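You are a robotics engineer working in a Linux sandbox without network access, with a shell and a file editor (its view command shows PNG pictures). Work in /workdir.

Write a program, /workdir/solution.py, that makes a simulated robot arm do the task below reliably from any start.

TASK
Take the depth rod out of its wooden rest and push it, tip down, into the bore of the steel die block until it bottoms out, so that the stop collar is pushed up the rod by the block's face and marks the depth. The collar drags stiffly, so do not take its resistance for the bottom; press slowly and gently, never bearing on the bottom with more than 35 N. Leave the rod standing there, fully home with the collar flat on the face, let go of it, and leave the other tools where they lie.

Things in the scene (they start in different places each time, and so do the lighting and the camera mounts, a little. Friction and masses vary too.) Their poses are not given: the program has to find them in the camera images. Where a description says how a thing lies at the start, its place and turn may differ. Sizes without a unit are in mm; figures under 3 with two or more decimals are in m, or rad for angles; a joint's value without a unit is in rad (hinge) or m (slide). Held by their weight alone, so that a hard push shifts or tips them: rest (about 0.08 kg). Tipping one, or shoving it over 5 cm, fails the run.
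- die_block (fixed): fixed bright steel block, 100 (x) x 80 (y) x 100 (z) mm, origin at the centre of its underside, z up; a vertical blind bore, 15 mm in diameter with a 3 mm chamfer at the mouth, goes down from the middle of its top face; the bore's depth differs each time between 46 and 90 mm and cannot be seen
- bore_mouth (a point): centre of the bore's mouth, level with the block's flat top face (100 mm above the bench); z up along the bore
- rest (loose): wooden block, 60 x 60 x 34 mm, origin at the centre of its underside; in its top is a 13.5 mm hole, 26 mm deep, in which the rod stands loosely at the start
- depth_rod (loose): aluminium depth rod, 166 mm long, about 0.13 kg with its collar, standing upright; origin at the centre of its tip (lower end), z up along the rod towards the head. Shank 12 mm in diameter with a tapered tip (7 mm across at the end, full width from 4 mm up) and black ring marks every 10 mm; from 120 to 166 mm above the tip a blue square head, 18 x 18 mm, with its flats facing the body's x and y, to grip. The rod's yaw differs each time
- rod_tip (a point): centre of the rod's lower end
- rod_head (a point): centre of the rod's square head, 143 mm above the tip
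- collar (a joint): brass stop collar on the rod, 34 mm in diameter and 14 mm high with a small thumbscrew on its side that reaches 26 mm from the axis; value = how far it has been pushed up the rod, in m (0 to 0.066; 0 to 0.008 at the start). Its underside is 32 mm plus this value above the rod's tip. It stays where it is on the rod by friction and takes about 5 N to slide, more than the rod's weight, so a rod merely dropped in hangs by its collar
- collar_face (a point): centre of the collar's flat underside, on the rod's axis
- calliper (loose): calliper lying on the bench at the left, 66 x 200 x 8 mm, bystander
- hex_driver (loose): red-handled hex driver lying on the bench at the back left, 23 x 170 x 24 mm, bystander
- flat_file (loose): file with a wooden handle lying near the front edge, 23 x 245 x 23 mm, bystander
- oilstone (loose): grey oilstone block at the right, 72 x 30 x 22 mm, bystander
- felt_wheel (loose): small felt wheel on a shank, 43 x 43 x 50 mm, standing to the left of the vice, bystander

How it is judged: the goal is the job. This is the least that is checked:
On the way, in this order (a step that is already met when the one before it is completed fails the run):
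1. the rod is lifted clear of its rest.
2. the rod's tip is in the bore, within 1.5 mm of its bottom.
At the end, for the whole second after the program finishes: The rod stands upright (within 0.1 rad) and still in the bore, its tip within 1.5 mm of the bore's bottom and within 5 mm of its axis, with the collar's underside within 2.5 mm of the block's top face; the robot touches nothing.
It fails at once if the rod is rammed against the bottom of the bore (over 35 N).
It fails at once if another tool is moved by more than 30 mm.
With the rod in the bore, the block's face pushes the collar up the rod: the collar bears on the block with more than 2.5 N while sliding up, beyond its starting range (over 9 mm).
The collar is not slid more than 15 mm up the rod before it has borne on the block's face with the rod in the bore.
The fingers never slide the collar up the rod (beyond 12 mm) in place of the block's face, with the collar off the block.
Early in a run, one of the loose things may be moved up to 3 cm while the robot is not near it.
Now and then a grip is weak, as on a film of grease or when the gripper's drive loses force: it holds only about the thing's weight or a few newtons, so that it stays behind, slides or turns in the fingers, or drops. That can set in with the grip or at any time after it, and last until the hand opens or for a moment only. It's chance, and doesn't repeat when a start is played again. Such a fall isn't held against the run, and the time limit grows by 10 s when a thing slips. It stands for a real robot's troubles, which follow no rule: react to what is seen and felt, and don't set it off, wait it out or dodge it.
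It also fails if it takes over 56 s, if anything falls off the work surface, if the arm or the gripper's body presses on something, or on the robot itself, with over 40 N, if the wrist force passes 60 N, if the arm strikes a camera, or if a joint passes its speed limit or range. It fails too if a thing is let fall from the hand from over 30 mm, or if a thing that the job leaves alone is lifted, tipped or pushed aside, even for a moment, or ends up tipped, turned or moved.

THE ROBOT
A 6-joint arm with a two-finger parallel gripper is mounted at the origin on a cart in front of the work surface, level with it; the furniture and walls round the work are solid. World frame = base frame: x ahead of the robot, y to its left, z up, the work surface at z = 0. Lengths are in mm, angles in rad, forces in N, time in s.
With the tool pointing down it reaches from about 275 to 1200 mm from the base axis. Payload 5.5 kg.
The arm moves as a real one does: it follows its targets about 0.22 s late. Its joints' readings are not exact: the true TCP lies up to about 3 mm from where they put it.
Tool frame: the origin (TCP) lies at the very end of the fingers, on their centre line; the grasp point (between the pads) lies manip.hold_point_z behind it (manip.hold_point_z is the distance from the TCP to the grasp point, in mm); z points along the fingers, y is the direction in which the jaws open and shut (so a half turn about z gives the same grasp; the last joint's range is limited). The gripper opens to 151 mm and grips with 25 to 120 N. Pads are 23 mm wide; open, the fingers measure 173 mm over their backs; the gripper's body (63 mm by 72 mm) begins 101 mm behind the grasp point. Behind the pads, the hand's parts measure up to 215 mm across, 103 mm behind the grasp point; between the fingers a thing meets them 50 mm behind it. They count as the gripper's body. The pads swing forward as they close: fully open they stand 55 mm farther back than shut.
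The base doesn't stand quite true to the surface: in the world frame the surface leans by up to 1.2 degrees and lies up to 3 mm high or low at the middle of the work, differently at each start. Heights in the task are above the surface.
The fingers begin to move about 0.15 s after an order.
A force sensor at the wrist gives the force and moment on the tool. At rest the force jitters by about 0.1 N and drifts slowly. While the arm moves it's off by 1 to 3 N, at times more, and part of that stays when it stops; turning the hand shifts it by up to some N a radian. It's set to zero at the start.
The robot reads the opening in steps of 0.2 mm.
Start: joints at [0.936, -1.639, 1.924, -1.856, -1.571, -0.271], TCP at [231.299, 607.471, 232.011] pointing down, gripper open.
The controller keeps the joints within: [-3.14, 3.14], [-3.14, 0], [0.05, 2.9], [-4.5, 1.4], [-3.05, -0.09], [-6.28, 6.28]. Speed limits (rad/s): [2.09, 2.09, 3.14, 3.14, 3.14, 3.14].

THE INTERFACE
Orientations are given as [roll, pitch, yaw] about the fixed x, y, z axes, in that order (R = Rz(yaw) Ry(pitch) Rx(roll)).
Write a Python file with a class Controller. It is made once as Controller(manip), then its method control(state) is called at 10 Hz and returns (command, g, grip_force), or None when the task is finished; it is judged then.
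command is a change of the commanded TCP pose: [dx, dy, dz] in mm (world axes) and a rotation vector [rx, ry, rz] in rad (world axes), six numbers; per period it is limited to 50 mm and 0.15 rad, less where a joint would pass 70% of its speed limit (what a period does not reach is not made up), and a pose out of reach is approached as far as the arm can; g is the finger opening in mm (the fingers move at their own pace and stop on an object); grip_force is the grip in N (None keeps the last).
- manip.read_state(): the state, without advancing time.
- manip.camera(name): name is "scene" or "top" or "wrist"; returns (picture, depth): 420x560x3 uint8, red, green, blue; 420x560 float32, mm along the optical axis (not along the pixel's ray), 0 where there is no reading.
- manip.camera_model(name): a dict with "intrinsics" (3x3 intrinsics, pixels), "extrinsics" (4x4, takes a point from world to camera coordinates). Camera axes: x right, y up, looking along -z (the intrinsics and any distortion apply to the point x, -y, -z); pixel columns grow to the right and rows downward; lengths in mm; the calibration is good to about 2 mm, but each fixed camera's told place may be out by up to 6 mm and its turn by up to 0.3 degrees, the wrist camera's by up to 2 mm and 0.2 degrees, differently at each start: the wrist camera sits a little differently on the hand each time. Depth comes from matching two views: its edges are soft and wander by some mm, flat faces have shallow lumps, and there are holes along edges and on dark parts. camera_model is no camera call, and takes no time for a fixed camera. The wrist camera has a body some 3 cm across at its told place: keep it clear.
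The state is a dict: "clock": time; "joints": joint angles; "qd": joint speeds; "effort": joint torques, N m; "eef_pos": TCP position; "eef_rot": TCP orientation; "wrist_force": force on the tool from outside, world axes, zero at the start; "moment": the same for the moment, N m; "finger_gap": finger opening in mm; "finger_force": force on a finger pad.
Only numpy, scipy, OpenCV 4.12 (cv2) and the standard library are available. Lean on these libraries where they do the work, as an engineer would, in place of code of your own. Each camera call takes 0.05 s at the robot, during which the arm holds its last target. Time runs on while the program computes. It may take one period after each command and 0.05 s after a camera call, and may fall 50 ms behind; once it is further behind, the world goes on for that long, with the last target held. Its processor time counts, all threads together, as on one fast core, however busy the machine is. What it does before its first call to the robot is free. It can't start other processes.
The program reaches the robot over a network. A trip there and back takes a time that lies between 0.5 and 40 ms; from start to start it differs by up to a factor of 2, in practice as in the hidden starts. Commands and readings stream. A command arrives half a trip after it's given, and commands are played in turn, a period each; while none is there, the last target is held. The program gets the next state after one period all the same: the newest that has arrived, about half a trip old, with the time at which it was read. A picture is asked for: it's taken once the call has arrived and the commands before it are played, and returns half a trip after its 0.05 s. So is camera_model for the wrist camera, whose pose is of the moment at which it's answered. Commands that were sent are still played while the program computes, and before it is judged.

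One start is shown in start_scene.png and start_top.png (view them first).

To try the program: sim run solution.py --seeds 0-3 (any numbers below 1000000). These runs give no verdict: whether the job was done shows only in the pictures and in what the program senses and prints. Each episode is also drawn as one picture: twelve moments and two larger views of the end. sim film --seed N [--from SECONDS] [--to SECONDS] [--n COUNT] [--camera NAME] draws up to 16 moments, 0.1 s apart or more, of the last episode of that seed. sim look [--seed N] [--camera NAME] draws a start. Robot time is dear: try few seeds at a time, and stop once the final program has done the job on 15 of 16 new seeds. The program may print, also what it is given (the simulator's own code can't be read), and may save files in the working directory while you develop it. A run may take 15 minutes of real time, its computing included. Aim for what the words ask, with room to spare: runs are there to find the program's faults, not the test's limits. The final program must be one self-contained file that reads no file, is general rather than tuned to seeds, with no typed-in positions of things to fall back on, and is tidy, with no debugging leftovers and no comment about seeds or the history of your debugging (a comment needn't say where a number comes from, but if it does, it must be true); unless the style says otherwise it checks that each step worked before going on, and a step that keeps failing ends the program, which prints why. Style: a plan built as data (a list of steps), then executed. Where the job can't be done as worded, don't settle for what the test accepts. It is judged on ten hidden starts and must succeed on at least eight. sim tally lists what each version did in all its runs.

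View /workdir/start_scene.png

View /workdir/start_top.png

```bash
cd /workdir; ls -la; sim --help; sim run --help; sim look --help; sim film --help; python3 -V; nproc
```

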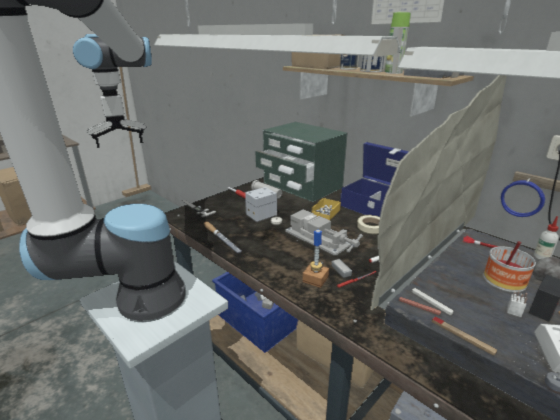

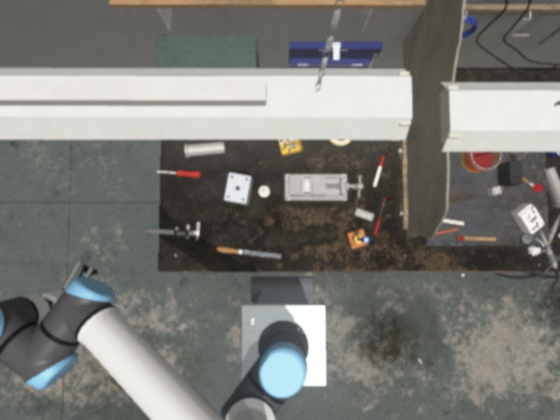

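```text
total 644
drwxr-xr-x  3 agent agent   4096 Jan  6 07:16 .
drwxr-xr-x 23 root  root    4096 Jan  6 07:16 ..
drwxr-xr-x  2 agent agent   4096 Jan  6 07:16 pics
-rw-r--r--  1 agent agent 299555 Jan  1  1970 start_scene.png
-rw-r--r--  1 agent agent 340110 Jan  1  1970 start_top.png
usage: sim [-h] {run,look,film,tally} ...

positional arguments:
  {run,look,film,tally}

options:
  -h, --help            show this help message and exit
usage: sim run [-h] [--seeds SEEDS] [--film] program

positional arguments:
  program

options:
  -h, --help     show this help message and exit
  --seeds SEEDS
  --film
usage: sim look [-h] [--seed SEED] [--camera CAMERA]

options:
  -h, --help       show this help message and exit
  --seed SEED
  --camera CAMERA
usage: sim film [-h] [--seed SEED] [--from START] [--to STOP] [--n N]
                [--camera CAMERA]

options:
  -h, --help       show this help message and exit
  --seed SEED
  --from START
  --to STOP
  --n N
  --camera CAMERA
Python 3.13.15
4
```

```bash
cd /workdir; mkdir -p d; cat > probe.py <<'E'
import numpy as np, pickle, time, os
class Controller:
    def __init__(s, m):
        s.m=m
        print([a for a in dir(m) if not a.startswith('_')], m.hold_point_z)
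        d={}
        for n in ("scene","top","wrist"):
            d[n]=(m.camera(n), m.camera_model(n))
            print(n,d[n][1])
        d['state']=m.read_state(); print(d['state'])
        pickle.dump(d,open('d/start_%d.pkl'%len(os.listdir('d')),'wb'))
    def control(s,st):
        return None
E
sim run probe.py --seeds 0-3; ls d pics
```

```text
seed 0: ran (1.51 s)
  peaks (forces smoothed over 0.04 s; joint_speed as a share of its limit): {'wrist_N': 0.04, 'joint_speed': 0.0}
  printed:
    ['Unreachable', 'camera', 'camera_model', 'hold_point_z', 'read_state'] 18.0
    scene {'intrinsics': array([[363.01452607,   0.        , 275.21892913],
           [  0.        , 363.01452607, 210.63443439],
           [  0.        ,   0.        ,   1.        ]]), 'extrinsics': array([[ 7.00521024e-01, -7.12624865e-01, -3.78958673e-02,
            -3.46397856e+02],
           [ 3.39792504e-01,  2.86382410e-01,  8.95838250e-01,
            -2.67062023e+02],
           [-6.27543901e-01, -6.40430260e-01,  4.42761486e-01,
            -1.04822890e+03],
           [ 0.00000000e+00,  0.00000000e+00,  0.00000000e+00,
             1.00000000e+00]])}
    top {'intrinsics': array([[371.5844718 ,   0.        , 280.39879491],
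           [  0.        , 371.5844718 , 207.93137099],
           [  0.        ,   0.        ,   1.        ]]), 'extrinsics': array([[ 2.68589513e-03, -9.99950373e-01, -9.59366516e-03,
             2.26030236e+01],
           [ 9.98433588e-01,  2.14542628e-03,  5.59085701e-02,
            -5.22753620e+02],
           [-5.58852130e-02, -9.72880208e-03,  9.98389800e-01,
            -1.40043073e+03],
           [ 0.00000000e+00,  0.00000000e+00,  0.00000000e+00,
             1.00000000e+00]])}
    wrist {'intrinsics': array([[346.00169234,   0.        , 279.26039926],
           [  0.        , 346.00169234, 211.18104357],
           [  0.        ,   0.        ,   1.        ]]), 'extrinsics': array([[ 9.34471541e-01, -3.56037665e-01, -3.46192028e-04,
            -1.67521655e+01],
           [ 3.33917139e-01,  8.76749636e-01, -3.46134973e-01,
            -5.40776628e+02],
           [ 1.23540611e-01,  3.23337682e-01,  9.38184663e-01,
            -6.84843588e+02],
           [ 0.00000000e+00,  0.00000000e+00,  0.00000000e+00,
             1.00000000e+00]])}
    {'clock': 0.2, 'joints': array([ 0.93600868, -1.63871077,  1.92419221, -1.85629701, -1.57081034,
           -0.27100014]), 'qd': array([-8.58476356e-04, -1.29759248e-03,  3.11377907e-04, -8.84375785e-04,
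            7.76201113e-04, -3.20699336e-05]), 'effort': array([ 1.68621830e-03, -4.06967493e+01, -4.70793715e+01, -4.51076630e+00,
           -3.56419248e-02,  3.54040234e-03]), 'eef_pos': array([231.29868333, 607.47315026, 232.02245756]), 'eef_rot': array([ 3.14157400e+00, -1.47797866e-05,  1.20700882e+00]), 'wrist_force': array([-0.10620366,  0.00026991, -0.04605843]), 'moment': array([-0.00489651,  0.01680814,  0.00532375]), 'finger_force': 0.0, 'finger_gap': 150.72}
seed 1: ran (1.5 s)
  peaks (forces smoothed over 0.04 s; joint_speed as a share of its limit): {'wrist_N': 0.03, 'joint_speed': 0.0}
  printed:
    ['Unreachable', 'camera', 'camera_model', 'hold_point_z', 'read_state'] 18.0
    scene {'intrinsics': array([[363.01452607,   0.        , 275.21892913],
           [  0.        , 363.01452607, 210.63443439],
           [  0.        ,   0.        ,   1.        ]]), 'extrinsics': array([[ 7.05523024e-01, -7.08538608e-01, -1.45018336e-02,
            -3.57586663e+02],
           [ 3.34532841e-01,  3.14929953e-01,  8.88204314e-01,
            -2.77868482e+02],
           [-6.24759987e-01, -6.31499933e-01,  4.59219766e-01,
            -1.02761829e+03],
           [ 0.00000000e+00,  0.00000000e+00,  0.00000000e+00,
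             1.00000000e+00]])}
    top {'intrinsics': array([[371.5844718 ,   0.        , 280.39879491],
           [  0.        , 371.5844718 , 207.93137099],
           [  0.        ,   0.        ,   1.        ]]), 'extrinsics': array([[-1.91990436e-02, -9.99788359e-01,  7.39142227e-03,
             1.53036963e+01],
           [ 9.99701659e-01, -1.90846826e-02,  1.52436409e-02,
            -4.87620910e+02],
           [-1.50993518e-02,  7.68188043e-03,  9.99856489e-01,
            -1.41393019e+03],
           [ 0.00000000e+00,  0.00000000e+00,  0.00000000e+00,
             1.00000000e+00]])}
    wrist {'intrinsics': array([[346.00169234,   0.        , 279.26039926],
           [  0.        , 346.00169234, 211.18104357],
           [  0.        ,   0.        ,   1.        ]]), 'extrinsics': array([[ 9.34471555e-01, -3.56037628e-01, -3.46099945e-04,
            -1.67525254e+01],
           [ 3.33917152e-01,  8.76749682e-01, -3.46134844e-01,
            -5.40776731e+02],
           [ 1.23540472e-01,  3.23337597e-01,  9.38184710e-01,
            -6.84843591e+02],
           [ 0.00000000e+00,  0.00000000e+00,  0.00000000e+00,
             1.00000000e+00]])}
    {'clock': 0.1917, 'joints': array([ 0.93598353, -1.63869209,  1.92419637, -1.85629914, -1.57081034,
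           -0.27099607]), 'qd': array([ 5.55264581e-04, -4.93972383e-04,  3.50221269e-04, -1.33052584e-03,
            5.18358979e-04,  5.46355101e-05]), 'effort': array([-9.00945131e-01, -3.90820142e+01, -4.73913561e+01, -4.57417557e+00,
           -5.76286713e-02,  4.21089544e-03]), 'eef_pos': array([231.31365278, 607.46691082, 232.00823692]), 'eef_rot': array([3.14157954e+00, 5.16610422e-06, 1.20697959e+00]), 'wrist_force': array([ 0.02425207,  0.01117552, -0.04226904]), 'moment': array([ 0.00204861, -0.00645597, -0.00357392]), 'finger_force': 0.0, 'finger_gap': 150.72}
seed 2: ran (1.5 s)
  peaks (forces smoothed over 0.04 s; joint_speed as a share of its limit): {'wrist_N': 0.03, 'joint_speed': 0.0}
  printed:
    ['Unreachable', 'camera', 'camera_model', 'hold_point_z', 'read_state'] 18.0
    scene {'intrinsics': array([[363.01452607,   0.        , 275.21892913],
           [  0.        , 363.01452607, 210.63443439],
           [  0.        ,   0.        ,   1.        ]]), 'extrinsics': array([[ 7.08607949e-01, -7.05588979e-01, -4.35517267e-03,
            -3.57370634e+02],
           [ 3.15489817e-01,  3.11306681e-01,  8.96411917e-01,
            -2.51108093e+02],
           [-6.31142575e-01, -6.36578623e-01,  4.43200527e-01,
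            -1.05241709e+03],
           [ 0.00000000e+00,  0.00000000e+00,  0.00000000e+00,
             1.00000000e+00]])}
    top {'intrinsics': array([[371.5844718 ,   0.        , 280.39879491],
           [  0.        , 371.5844718 , 207.93137099],
           [  0.        ,   0.        ,   1.        ]]), 'extrinsics': array([[-2.93921228e-02, -9.99398487e-01, -1.84056331e-02,
             2.67985231e+01],
           [ 9.97918082e-01, -3.03961657e-02,  5.68821096e-02,
            -5.05933481e+02],
           [-5.74073550e-02, -1.66954281e-02,  9.98211229e-01,
            -1.42145044e+03],
           [ 0.00000000e+00,  0.00000000e+00,  0.00000000e+00,
             1.00000000e+00]])}
    wrist {'intrinsics': array([[346.00169234,   0.        , 279.26039926],
           [  0.        , 346.00169234, 211.18104357],
           [  0.        ,   0.        ,   1.        ]]), 'extrinsics': array([[ 9.34471542e-01, -3.56037663e-01, -3.46155279e-04,
            -1.67525781e+01],
           [ 3.33917139e-01,  8.76749605e-01, -3.46135052e-01,
            -5.40776743e+02],
           [ 1.23540607e-01,  3.23337768e-01,  9.38184633e-01,
            -6.84843491e+02],
           [ 0.00000000e+00,  0.00000000e+00,  0.00000000e+00,
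             1.00000000e+00]])}
    {'clock': 0.2, 'joints': array([ 0.9359969 , -1.6386988 ,  1.92420563, -1.85630901, -1.57079415,
           -0.27099687]), 'qd': array([-0.00011836, -0.00013407,  0.00043909,  0.00047681,  0.00015548,
           -0.00043318]), 'effort': array([ 2.22148421e-01, -4.10859405e+01, -4.70231411e+01, -4.49509964e+00,
           -3.69205423e-02,  1.05667938e-02]), 'eef_pos': array([231.29937429, 607.472563  , 232.00744077]), 'eef_rot': array([-3.14159212e+00, -6.22009004e-06,  1.20699377e+00]), 'wrist_force': array([-0.06239419, -0.07855176, -0.10170968]), 'moment': array([ 0.00530657, -0.00285435, -0.00146733]), 'finger_force': 0.0, 'finger_gap': 150.72}
seed 3: ran (1.49 s)
  peaks (forces smoothed over 0.04 s; joint_speed as a share of its limit): {'wrist_N': 0.04, 'joint_speed': 0.0}
  printed:
    ['Unreachable', 'camera', 'camera_model', 'hold_point_z', 'read_state'] 18.0
    scene {'intrinsics': array([[363.01452607,   0.        , 275.21892913],
           [  0.        , 363.01452607, 210.63443439],
           [  0.        ,   0.        ,   1.        ]]), 'extrinsics': array([[ 7.25258276e-01, -6.87609194e-01,  3.45547299e-02,
            -3.50126818e+02],
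           [ 2.75474042e-01,  3.35822655e-01,  9.00742581e-01,
            -2.48252346e+02],
           [-6.30963142e-01, -6.43752080e-01,  4.32976643e-01,
            -1.03954671e+03],
           [ 0.00000000e+00,  0.00000000e+00,  0.00000000e+00,
             1.00000000e+00]])}
    top {'intrinsics': array([[371.5844718 ,   0.        , 280.39879491],
           [  0.        , 371.5844718 , 207.93137099],
           [  0.        ,   0.        ,   1.        ]]), 'extrinsics': array([[-1.24038188e-02, -9.99882971e-01, -8.95481410e-03,
             1.70988110e+01],
           [ 9.98157727e-01, -1.29133413e-02,  5.92823579e-02,
            -5.00404772e+02],
           [-5.93910568e-02, -8.20298926e-03,  9.98201089e-01,
            -1.41291932e+03],
           [ 0.00000000e+00,  0.00000000e+00,  0.00000000e+00,
             1.00000000e+00]])}
    wrist {'intrinsics': array([[346.00169234,   0.        , 279.26039926],
           [  0.        , 346.00169234, 211.18104357],
           [  0.        ,   0.        ,   1.        ]]), 'extrinsics': array([[ 9.34471543e-01, -3.56037661e-01, -3.46322939e-04,
            -1.67522642e+01],
           [ 3.33917110e-01,  8.76749696e-01, -3.46134850e-01,
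            -5.40776737e+02],
           [ 1.23540681e-01,  3.23337524e-01,  9.38184707e-01,
            -6.84843468e+02],
           [ 0.00000000e+00,  0.00000000e+00,  0.00000000e+00,
             1.00000000e+00]])}
    {'clock': 0.1917, 'joints': array([ 0.93599748, -1.63870273,  1.92420772, -1.85629262, -1.57079543,
           -0.27099024]), 'qd': array([-0.00090848,  0.00015964, -0.00036224, -0.0001029 , -0.00100743,
            0.00039232]), 'effort': array([ 1.05123824e+00, -4.13504760e+01, -4.69600656e+01, -4.48233602e+00,
            2.96585253e-02, -8.99280805e-03]), 'eef_pos': array([231.29474002, 607.46601354, 232.00653922]), 'eef_rot': array([-3.14158947e+00,  8.14008850e-06,  1.20698771e+00]), 'wrist_force': array([ 0.15935424,  0.01773724, -0.03756637]), 'moment': array([-0.00344672,  0.00626457,  0.01495643]), 'finger_force': 0.0, 'finger_gap': 150.72}
4 run
d:
start_0.pkl
start_1.pkl
start_2.pkl
start_3.pkl

pics:
```

```bash
cd /workdir; cat > util.py <<'E'
import numpy as np, cv2, pickle
from scipy.spatial.transform import Rotation as Ro
np.set_printoptions(precision=3,suppress=True,linewidth=150)
def cloud(depth,m):
    K=m['intrinsics'];T=np.linalg.inv(m['extrinsics'])
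    v,u=np.mgrid[:depth.shape[0],:depth.shape[1]]
    p=np.stack([(u-K[0,2])/K[0,0]*depth,-(v-K[1,2])/K[1,1]*depth,-depth],-1)
    return p@T[:3,:3].T+T[:3,3]
E
cat > v.py <<'E'
from util import *
rows=[]
for i in range(4):
    d=pickle.load(open(f'd/start_{i}.pkl','rb'))
    r=[]
    for n,(x0,x1,y0,y1) in (('top',(190,410,140,290)),('scene',(190,410,160,310))):
        (im,dp),m=d[n]
        P=cloud(dp,m)
        h=cv2.applyColorMap(np.clip((P[...,2]+20)*1.2,0,255).astype(np.uint8),cv2.COLORMAP_JET);h[dp==0]=0
        r+=[cv2.resize(a[y0:y1,x0:x1],None,fx=2.2,fy=2.2,interpolation=cv2.INTER_CUBIC) for a in (im[...,::-1],h)]
        if i==0: print(n,np.linalg.inv(m['extrinsics'])[:3,3])
    rows.append(np.hstack(r))
cv2.imwrite('a.png',np.vstack(rows))
st=d['state'];T=np.eye(4);T[:3,:3]=Ro.from_euler('xyz',st['eef_rot']).as_matrix();T[:3,3]=st['eef_pos']
print(np.linalg.inv(T)@np.linalg.inv(d['wrist'][1]['extrinsics']))
cv2.imwrite('b.png',d['wrist'][0][0][...,::-1])
E
python3 v.py
```

View /workdir/a.png

View /workdir/b.png

```text
top [ 443.611   10.099 1427.619]
scene [-324.405 -841.687  690.233]
[[  -0.       0.938    0.346   94.377]
 [   1.       0.       0.      17.071]
 [   0.       0.346   -0.938 -223.314]
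 [   0.       0.       0.       1.   ]]
```

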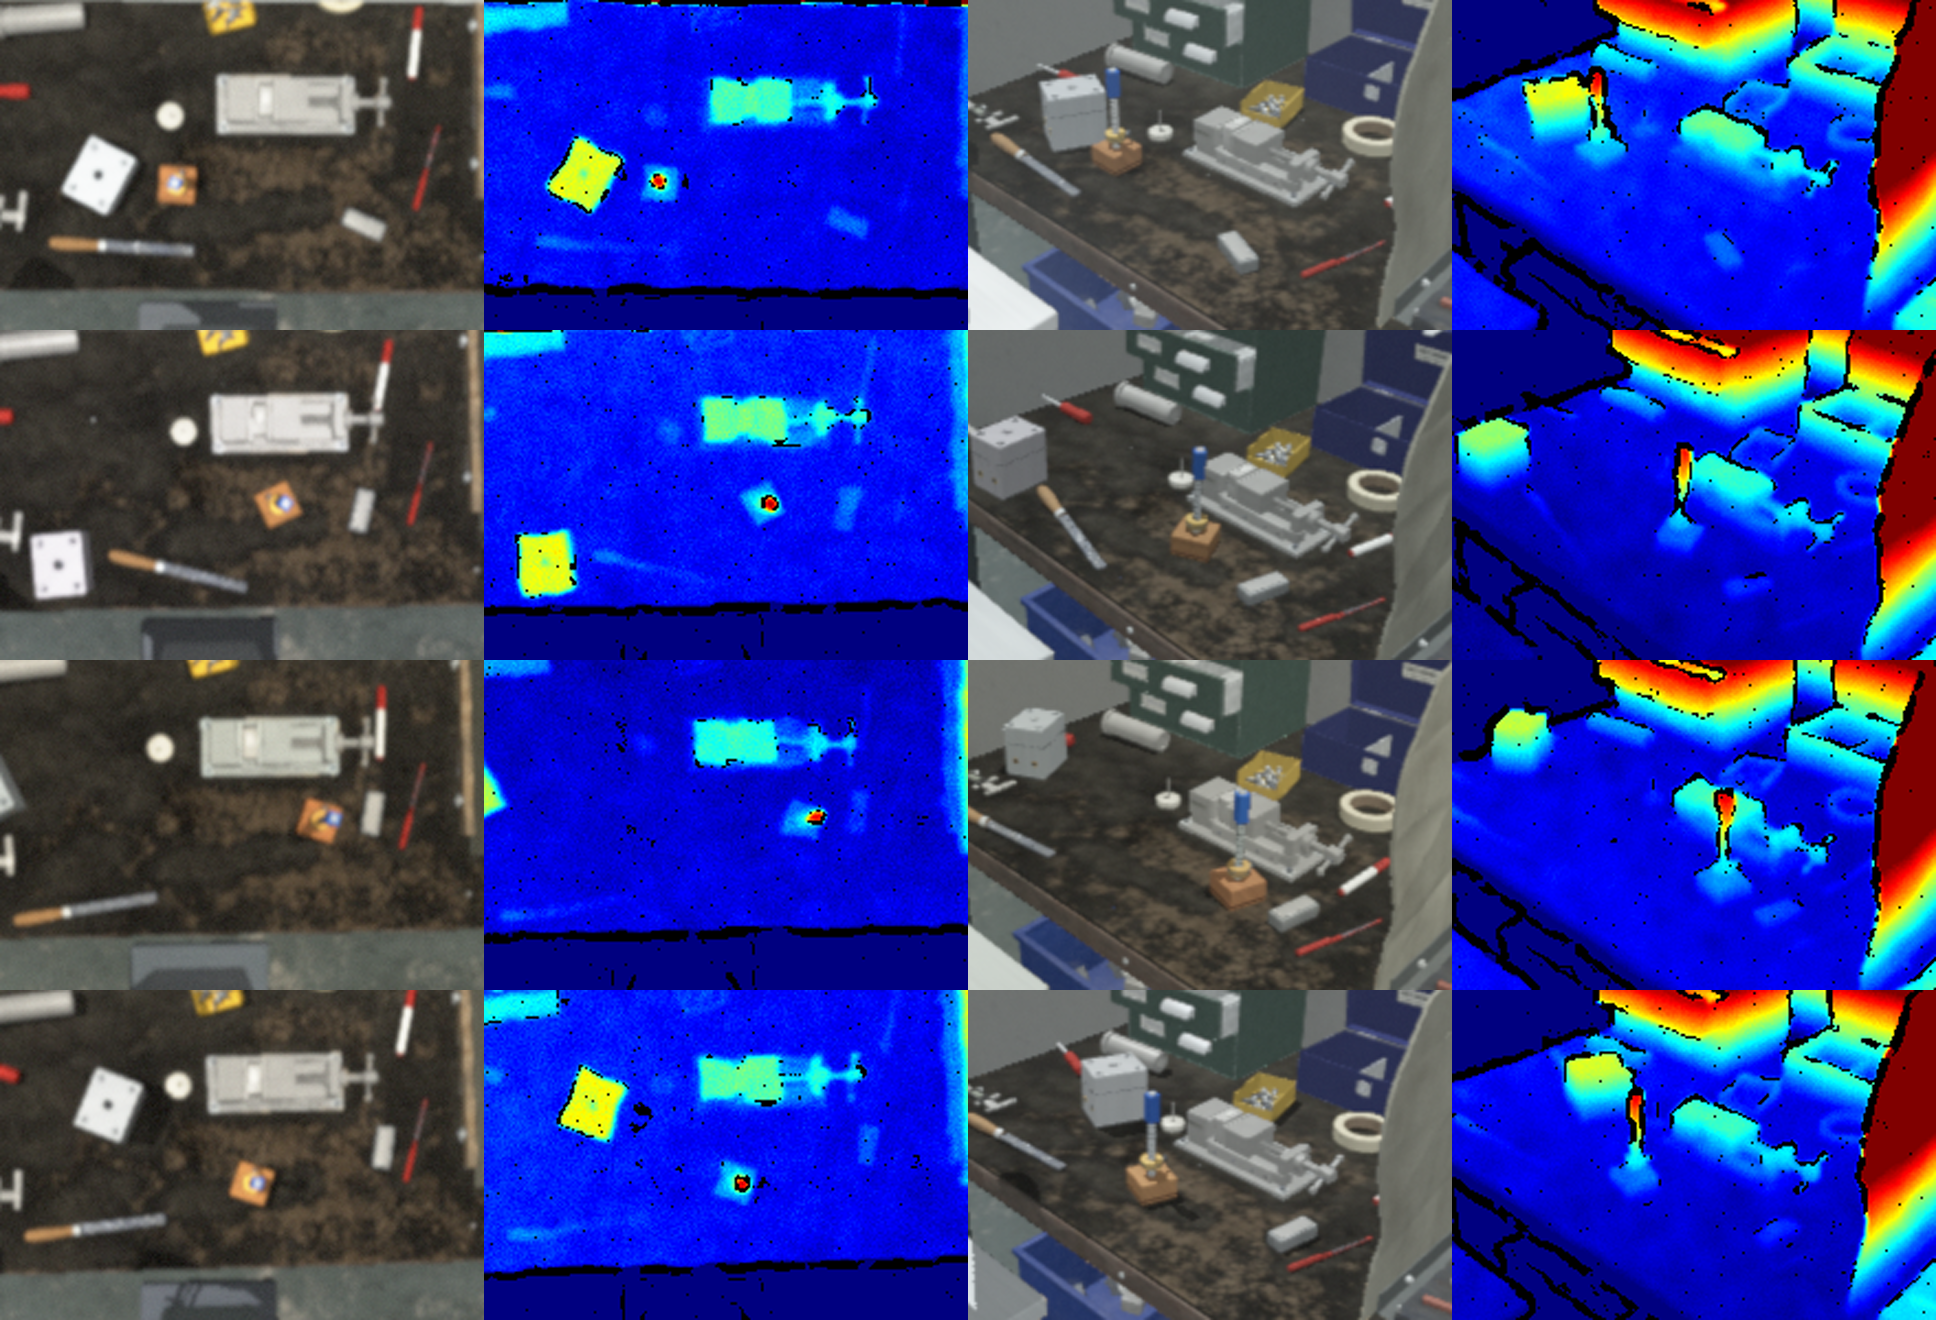

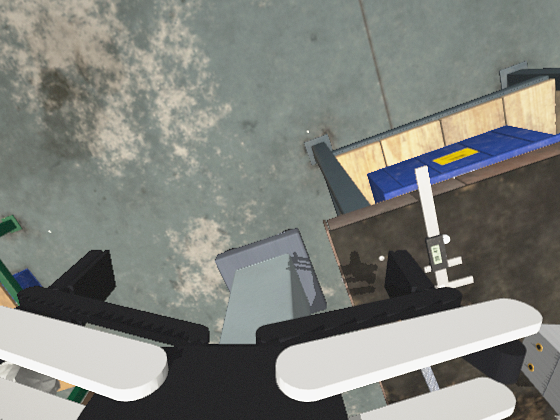

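```bash
cd /workdir; cat > v.py <<'E'
from util import *
for i in range(4):
    d=pickle.load(open(f'd/start_{i}.pkl','rb'))
    (im,dp),m=d['top'];P=cloud(dp,m)
    if i==0:
        for v in range(60,150,8): print(v,P[v,200],P[v,330])
        for u in range(395,460,8): print(u,P[200,u])
    for n in('top','scene'):
        (im,dp),m=d[n];P=cloud(dp,m)
        hsv=cv2.cvtColor(im,cv2.COLOR_RGB2HSV)
        k=(hsv[...,0]>100)&(hsv[...,0]<125)&(hsv[...,1]>90)&(dp>0)&(P[...,2]>110)&(P[...,2]<200)&(P[...,0]>250)
        N,l,s,c=cv2.connectedComponentsWithStats(k.astype(np.uint8))
        for j in range(1,N):
            if s[j,4]>2:print(i,n,s[j],np.median(P[l==j],0),np.median(hsv[l==j],0))
E
python3 v.py
```

```text
60 [ 443.611   10.099 1427.619] [ 443.611   10.099 1427.619]
68 [793.326 194.075 636.829] [ 443.611   10.099 1427.619]
76 [755.448 182.719 684.576] [716.572 -71.635 776.468]
84 [724.955 174.427 719.252] [ 443.611   10.099 1427.619]
92 [707.908 173.483 722.309] [723.265 -83.498 680.68 ]
100 [694.511 174.823 715.507] [707.002 -83.563 679.529]
108 [688.98  181.851 684.063] [690.106 -83.392 680.263]
116 [672.399 181.597 684.101] [673.941 -83.488 678.861]
124 [659.883 184.588 670.049] [660.772 -84.904 666.885]
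132 [647.264 187.991 654.175] [647.484 -86.494 653.506]
140 [ 443.611   10.099 1427.619] [ 443.611   10.099 1427.619]
148 [744.717 325.255  53.463] [ 755.466 -167.022    5.745]
395 [ 554.803 -415.465    2.307]
403 [ 554.796 -445.776    3.167]
411 [ 552.436 -465.751   34.145]
419 [ 546.145 -466.141  115.396]
427 [ 540.409 -465.798  189.459]
435 [ 534.75  -462.698  262.469]
443 [ 528.501 -453.275  342.934]
451 [ 524.279 -452.045  397.434]
459 [ 550.513 -631.211   63.128]
0 top [474  15   9  19  97] [1158.731 -667.276  173.531] [116. 135. 118.]
0 top [471  31   2   5   6] [1141.266 -658.792  126.008] [117.  118.5 123.5]
0 top [324  41   4   1   4] [1085.771 -130.745  187.912] [117. 107. 118.]
0 top [354  41   8   1   8] [1087.001 -240.625  185.046] [117.   97.5 112.5]
0 top [295  48  36  10 247] [1066.955  -87.201  143.025] [117. 124.  66.]
0 top [345  49  40  11 232] [1065.427 -269.808  144.488] [117. 122.  66.]
0 top [329  57   1   3   3] [1057.061 -150.505  122.024] [117. 131. 109.]
0 scene [365 152  32  26 515] [1055.378  -87.773  152.299] [116. 106.  84.]
0 scene [505 175  44  29 258] [1147.004 -642.512  174.107] [115. 130. 114.]
0 scene [253 193   5  12  46] [457.925  56.562 156.046] [110. 150. 134.]
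1 top [463   9  14  19  76] [1154.326 -674.835  143.725] [116.5 139.  104. ]
1 top [355  36   3   1   3] [1113.549 -271.614  131.872] [118.  96. 114.]
1 top [289  45  31  12 253] [1058.496  -79.456  146.643] [117. 126.  61.]
1 top [341  44  33  13 263] [1060.655 -276.883  142.287] [117. 126.  61.]
1 top [329  49   2   7  10] [1056.168 -174.033  123.607] [117.5 116.5 116. ]
1 top [300  62  16   2  16] [1015.238  -93.916  138.291] [118.  108.5  68.5]
1 scene [371 162  33  28 531] [1061.462  -80.86   152.642] [116. 119.  70.]
1 scene [509 195  45  32 236] [1162.13  -644.84   166.352] [115. 132.  98.]
1 scene [293 215   6  13  56] [ 455.626 -115.522  138.98 ] [109.  170.5 114. ]
2 top [462   2  12  14  90] [1159.258 -649.975  168.34 ] [117. 133. 121.]
2 top [337  31   3   1   3] [1082.284 -199.837  170.163] [117. 105. 107.]
2 top [284  37  33   9 189] [1061.542  -72.254  140.93 ] [117. 122.  53.]
2 top [336  37  40   8 170] [1062.127 -269.129  141.976] [117. 120.  53.]
2 top [338 210   2   3   5] [ 471.216 -190.798  146.169] [111. 110. 157.]
2 scene [365 151  35  30 544] [1068.597  -76.74   149.798] [116. 114.  76.]
2 scene [399 162   4   2   4] [1061.047 -175.733  199.186] [116.  110.5  76.5]
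2 scene [505 185  45  28 242] [1164.175 -632.614  164.563] [116. 128. 104.]
2 scene [311 221   7  14  72] [ 471.464 -207.75   150.005] [108. 172. 149.]
3 top [457   7  13  17  96] [1160.92  -666.638  162.314] [116. 138.  98.]
3 top [308  37   3   1   3] [1098.76  -109.704  170.863] [118.  93.  96.]
3 top [292  39   3   1   3] [1085.444  -52.542  186.626] [117. 124. 117.]
3 top [336  43  39  10 213] [1067.447 -270.39   145.459] [117. 125.  46.]
3 top [285  46  28  10 199] [1062.63   -74.969  151.326] [117. 127.  45.]
3 top [324  50   2   4   6] [1061.957 -167.471  131.827] [116.5 114.   55. ]
3 scene [363 154  32  27 492] [1063.546  -76.303  150.392] [116. 119.  78.]
3 scene [499 183  44  28 230] [1162.342 -628.634  168.816] [116. 130. 110.]
3 scene [271 208   5  13  48] [420.822 -75.031 147.854] [110. 175. 132.]
```

```bash
cd /workdir; cat > probe.py <<'E'
import numpy as np, pickle, time, os, cv2
from scipy.spatial.transform import Rotation as Ro
np.set_printoptions(precision=2,suppress=True,linewidth=150)
def cloud(depth,m):
    K=m['intrinsics'];T=np.linalg.inv(m['extrinsics'])
    v,u=np.mgrid[:depth.shape[0],:depth.shape[1]]
    p=np.stack([(u-K[0,2])/K[0,0]*depth,-(v-K[1,2])/K[1,1]*depth,-depth],-1)
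    return p@T[:3,:3].T+T[:3,3]
def down(y): return Ro.from_euler('xyz',[np.pi,0,y])
class Controller:
    def __init__(s, m):
        s.m=m; s.g=150; s.gen=s.run(); s.log=[]; s.pics=[]
    def control(s,st):
        s.st=st
        s.log.append((st,getattr(s,'p',None)))
        c=next(s.gen,None)
        if c is None:
            pickle.dump((s.log,s.pics),open('d/p_%d.pkl'%len(os.listdir('d')),'wb'));return None
        return c,s.g,60
    def move(s,p,R,v=400,w=6):
        p0,R0=s.p.copy(),s.R; rv=(R*R0.inv()).as_rotvec(); d=np.array(p)-p0
        n=int(max(4,np.linalg.norm(d)/v*15,np.linalg.norm(rv)/1.2*15))
        for i in range(n):
            f=lambda t:t*t*(3-2*t)
            k=f((i+1)/n)-f(i/n)
            s.p=s.p+d*k
            yield np.r_[d*k,rv*k]
        s.R=R
        for i in range(w): yield np.zeros(6)
        print(s.st['clock'],s.st['eef_pos']-s.p,s.st['wrist_force'])
    def snap(s,n='wrist'):
        im,dp=s.m.camera(n);m=s.m.camera_model(n);s.pics.append((n,im,dp,m,s.st));return im,cloud(dp,m),dp
    def run(s):
        s.p=s.st['eef_pos'].copy();s.R=Ro.from_euler('xyz',s.st['eef_rot'])
        im,P,dp=s.snap('top')
        k=(P[...,2]>85)&(P[...,2]<118)&(P[...,0]>250)&(P[...,0]<700)&(abs(P[...,1]-100)<500)
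        N,l,st,c=cv2.connectedComponentsWithStats(k.astype(np.uint8)); j=1+np.argmax(st[1:,4]); B=P[l==j].mean(0)
        im,P,dp=s.snap('scene');hsv=cv2.cvtColor(im,cv2.COLOR_RGB2HSV)
        k=(hsv[...,0]>100)&(hsv[...,0]<125)&(hsv[...,1]>90)&(dp>0)&(P[...,2]>110)&(P[...,2]<200)&(P[...,0]>250)&(P[...,0]<700)
        H=np.median(P[k],0)+[6,6,0];print(B,H)
        s.g=60
        yield from s.move([B[0]-30,B[1],230],down(0));s.snap()
        yield from s.move([H[0]-30,H[1],230],down(0));s.snap()
        yield from s.move([H[0],H[1],200],down(0));im,P,dp=s.snap()
        hsv=cv2.cvtColor(im,cv2.COLOR_RGB2HSV)
        k=(hsv[...,0]>100)&(hsv[...,0]<125)&(hsv[...,1]>90)&(dp>0)&(P[...,2]>160)&(P[...,2]<200)&(np.linalg.norm(P[...,:2]-H[:2],axis=-1)<40)
        q=P[k];zt=np.percentile(q[:,2],70);q=q[q[:,2]>zt-3];r=cv2.minAreaRect(q[:,:2].astype(np.float32));print(r,zt)
        a=np.radians((r[2]+45)%90-45);H=np.array([*r[0],zt])
        yield from s.move([H[0],H[1],200],down(a));s.snap()
        yield from s.move([H[0],H[1],zt-44],down(a));s.snap()
        s.g=0
        for i in range(12):
            yield np.zeros(6)
            print(s.st['finger_gap'],s.st['finger_force'],s.st['wrist_force'])
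        s.snap()
        yield from s.move([H[0],H[1],245],down(a),200);s.snap()
        yield from s.move([B[0]-40,B[1],245],down(0),300);s.snap()
        yield from s.move([B[0],B[1],240],down(0),300);s.snap();s.snap('scene')
E
sim run probe.py --seeds 0-1; ls d pics
```

```text
seed 0: ran (13.31 s)
  peaks (forces smoothed over 0.04 s; joint_speed as a share of its limit): {'wrist_N': 5.97, 'joint_speed': 0.4}
  printed:
    [476.66 185.   103.23] [463.86  62.61 152.73]
    2.4167 [-0.09  0.2  -0.01] [ 0.36 -0.42 -0.26]
    3.5 [0.1  0.53 0.02] [ 0.42 -0.27 -0.07]
    4.575 [-0.15  0.01  0.13] [ 0.43 -0.47 -0.07]
    ((460.545166015625, 60.90984344482422), (16.196550369262695, 17.767398834228516), 72.74014282226562) 176.86058129293468
    5.6583 [0.02 0.01 0.  ] [ 0.61 -0.64 -0.03]
    6.7417 [-0.   0.   0.3] [ 0.44 -0.53  0.02]
    59.903999999999996 0.0 [ 0.33 -0.56  0.03]
    56.256 0.0 [ 0.43 -0.52 -0.15]
    40.32 0.0 [ 0.42 -0.54 -0.07]
    24.384 0.0 [ 0.35 -0.56 -0.09]
    16.128 59.47860577017593 [0.14 0.16 4.69]
    16.128 59.47542626999504 [0.04 0.19 4.83]
    16.128 59.475771112995915 [0.15 0.12 4.89]
    16.128 59.47576703303337 [0.1  0.21 5.03]
    16.128 59.47619518935886 [0.23 0.21 4.97]
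    16.128 59.47512176599341 [0.14 0.29 4.95]
    16.128 59.47613422718621 [0.11 0.3  4.93]
    16.128 59.476686974206714 [0.16 0.12 4.99]
    9.5 [-0.08  0.04 -0.3 ] [ 0.44 -0.66 -1.53]
    10.775 [-0.03 -0.3  -0.13] [ 0.38 -0.55 -1.25]
    11.85 [-0.29  0.   -0.12] [ 0.45 -0.56 -1.35]
seed 1: ran (16.97 s)
  peaks (forces smoothed over 0.04 s; joint_speed as a share of its limit): {'wrist_N': 5.29, 'joint_speed': 0.41}
  printed:
    [528.   361.33  95.99] [ 478.77 -198.71  148.98]
    2.2167 [-0.14  0.13 -0.  ] [-0.47 -0.01 -0.19]
    4.9917 [0.01 0.16 0.  ] [-0.49 -0.03  0.1 ]
    6.0667 [-0.15  0.01  0.12] [-0.55  0.07  0.11]
    ((473.71234130859375, -203.0084686279297), (17.370121002197266, 16.8219051361084), 68.04338836669922) 172.8674218351308
    7.1417 [0.03 0.01 0.01] [-0.44  0.19  0.03]
    8.2167 [-0.01  0.01  0.29] [-0.5   0.39 -0.07]
    59.903999999999996 0.0 [-0.55  0.15  0.19]
    56.256 0.0 [-0.46  0.24 -0.03]
    40.32 0.0 [-0.54  0.2   0.08]
    24.384 0.0 [-0.62  0.18  0.1 ]
    16.128 59.67593106551021 [-1.01  0.57  4.48]
    16.128 59.67919128372614 [-1.04  0.28  4.67]
    16.128 59.67986595737557 [-1.09  0.47  4.66]
    16.128 59.679303353277646 [-1.14  0.4   4.68]
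    16.128 59.67993828324097 [-1.1   0.4   4.72]
    16.128 59.68002085180842 [-1.18  0.54  4.68]
    16.128 59.68012350259869 [-1.12  0.42  4.68]
    16.128 59.680074709001474 [-1.14  0.49  4.72]
    10.9667 [-0.07  0.06 -0.34] [-0.47  0.24 -1.52]
    14.4417 [-0.12 -0.14 -0.16] [-0.63  0.06 -1.73]
    15.5167 [-0.3  -0.04 -0.15] [-0.41  0.08 -1.59]
seed 0 drawn, picture: /workdir/pics/film_6_0.png
seed 1 drawn, picture: /workdir/pics/film_6_1.png
2 run
d:
p_4.pkl
p_5.pkl
start_0.pkl
start_1.pkl
start_2.pkl
start_3.pkl

pics:
film_6_0.png
film_6_1.png
```

```bash
cd /workdir; cat > v.py <<'E'
from util import *
import sys
for f in (4,5):
    log,pics=pickle.load(open(f'd/p_{f}.pkl','rb'))
    ims=[p[1][...,::-1] for p in pics if p[0]=='wrist']
    cv2.imwrite(f'a{f}.png',np.vstack([np.hstack(ims[i:i+3]) for i in (0,3,6)]))
E
python3 v.py
```

View /workdir/a4.png

View /workdir/pics/film_6_1.png

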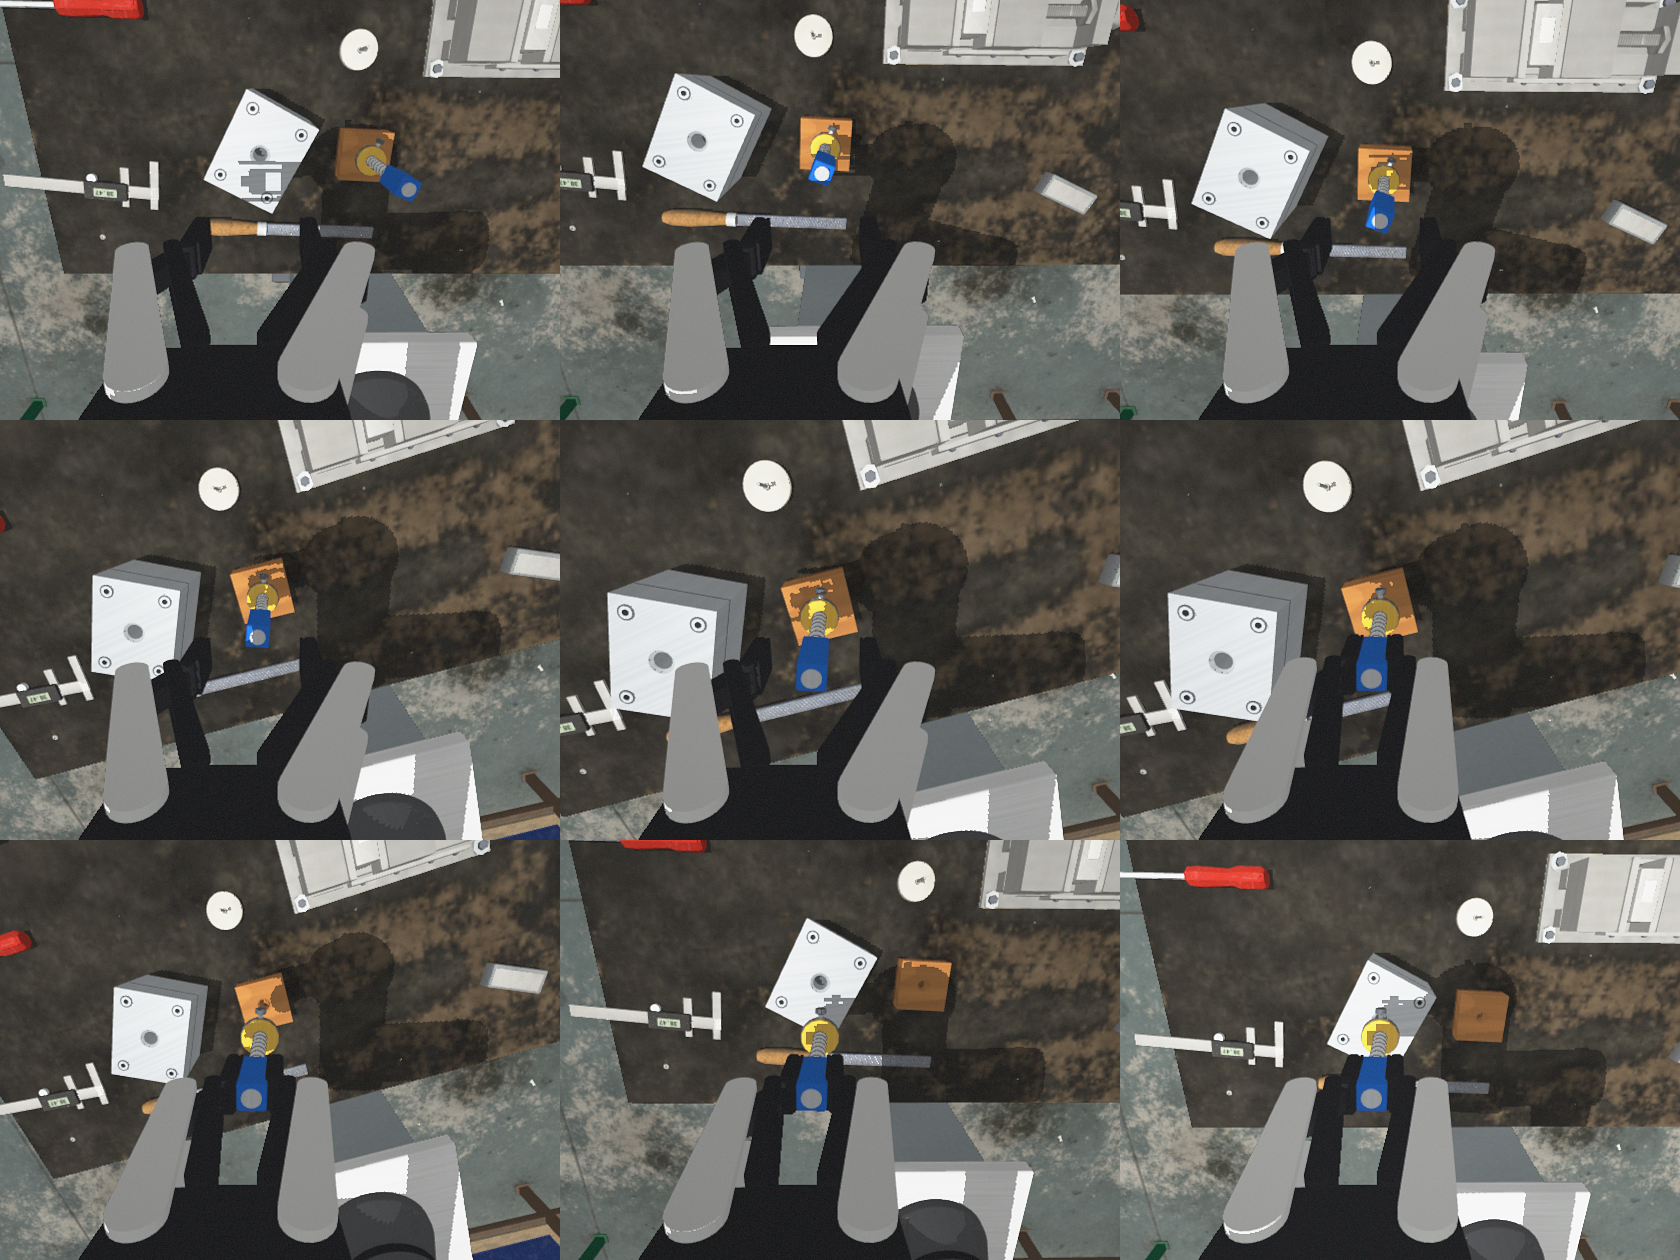

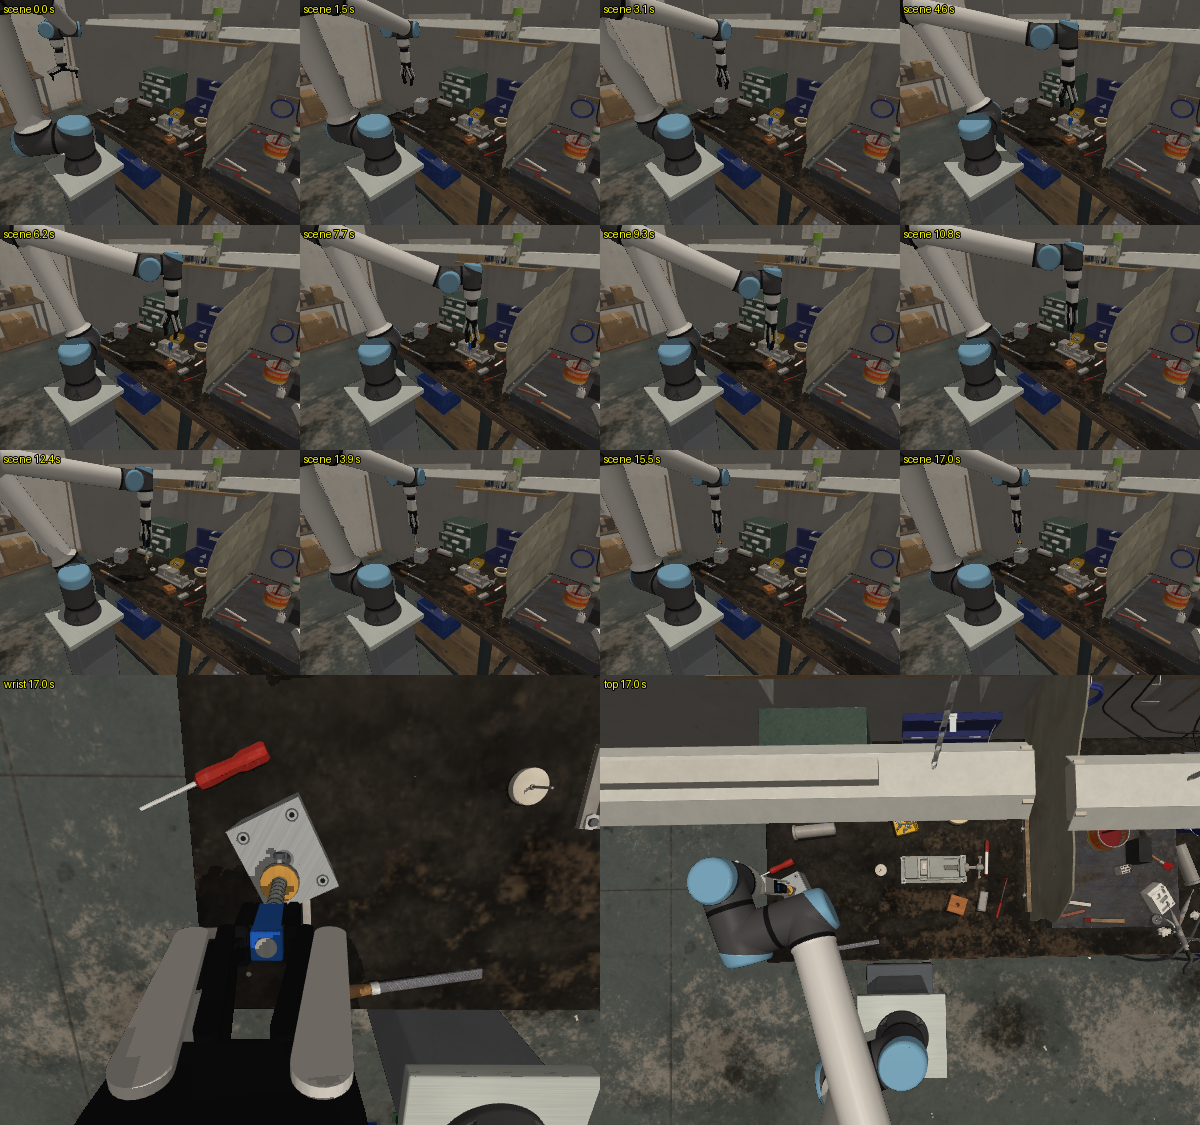

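```bash
cd /workdir; cat > v.py <<'E'
from util import *
rows=[]
for f in (4,5):
    log,pics=pickle.load(open(f'd/p_{f}.pkl','rb'))
    W=[p for p in pics if p[0]=='wrist']
    r1=[];r2=[]
    for i,(z0,z1) in ((0,(90,112)),(2,(120,190)),(5,(40,190)),(7,(140,300))):
        _,im,dp,m,st=W[i];P=cloud(dp,m)
        h=cv2.applyColorMap(np.clip((P[...,2]-z0)/(z1-z0)*255,0,255).astype(np.uint8),cv2.COLORMAP_JET);h[dp==0]=0
        y0=85 if i==0 else 145
        r1.append(cv2.resize(im[y0:y0+140,190:330,::-1],None,fx=3,fy=3,interpolation=0))
        r2.append(cv2.resize(h[y0:y0+140,190:330],None,fx=3,fy=3,interpolation=0))
    rows+=[np.hstack(r1),np.hstack(r2)]
cv2.imwrite('a.png',np.vstack(rows))
E
python3 v.py
```

View /workdir/a.png

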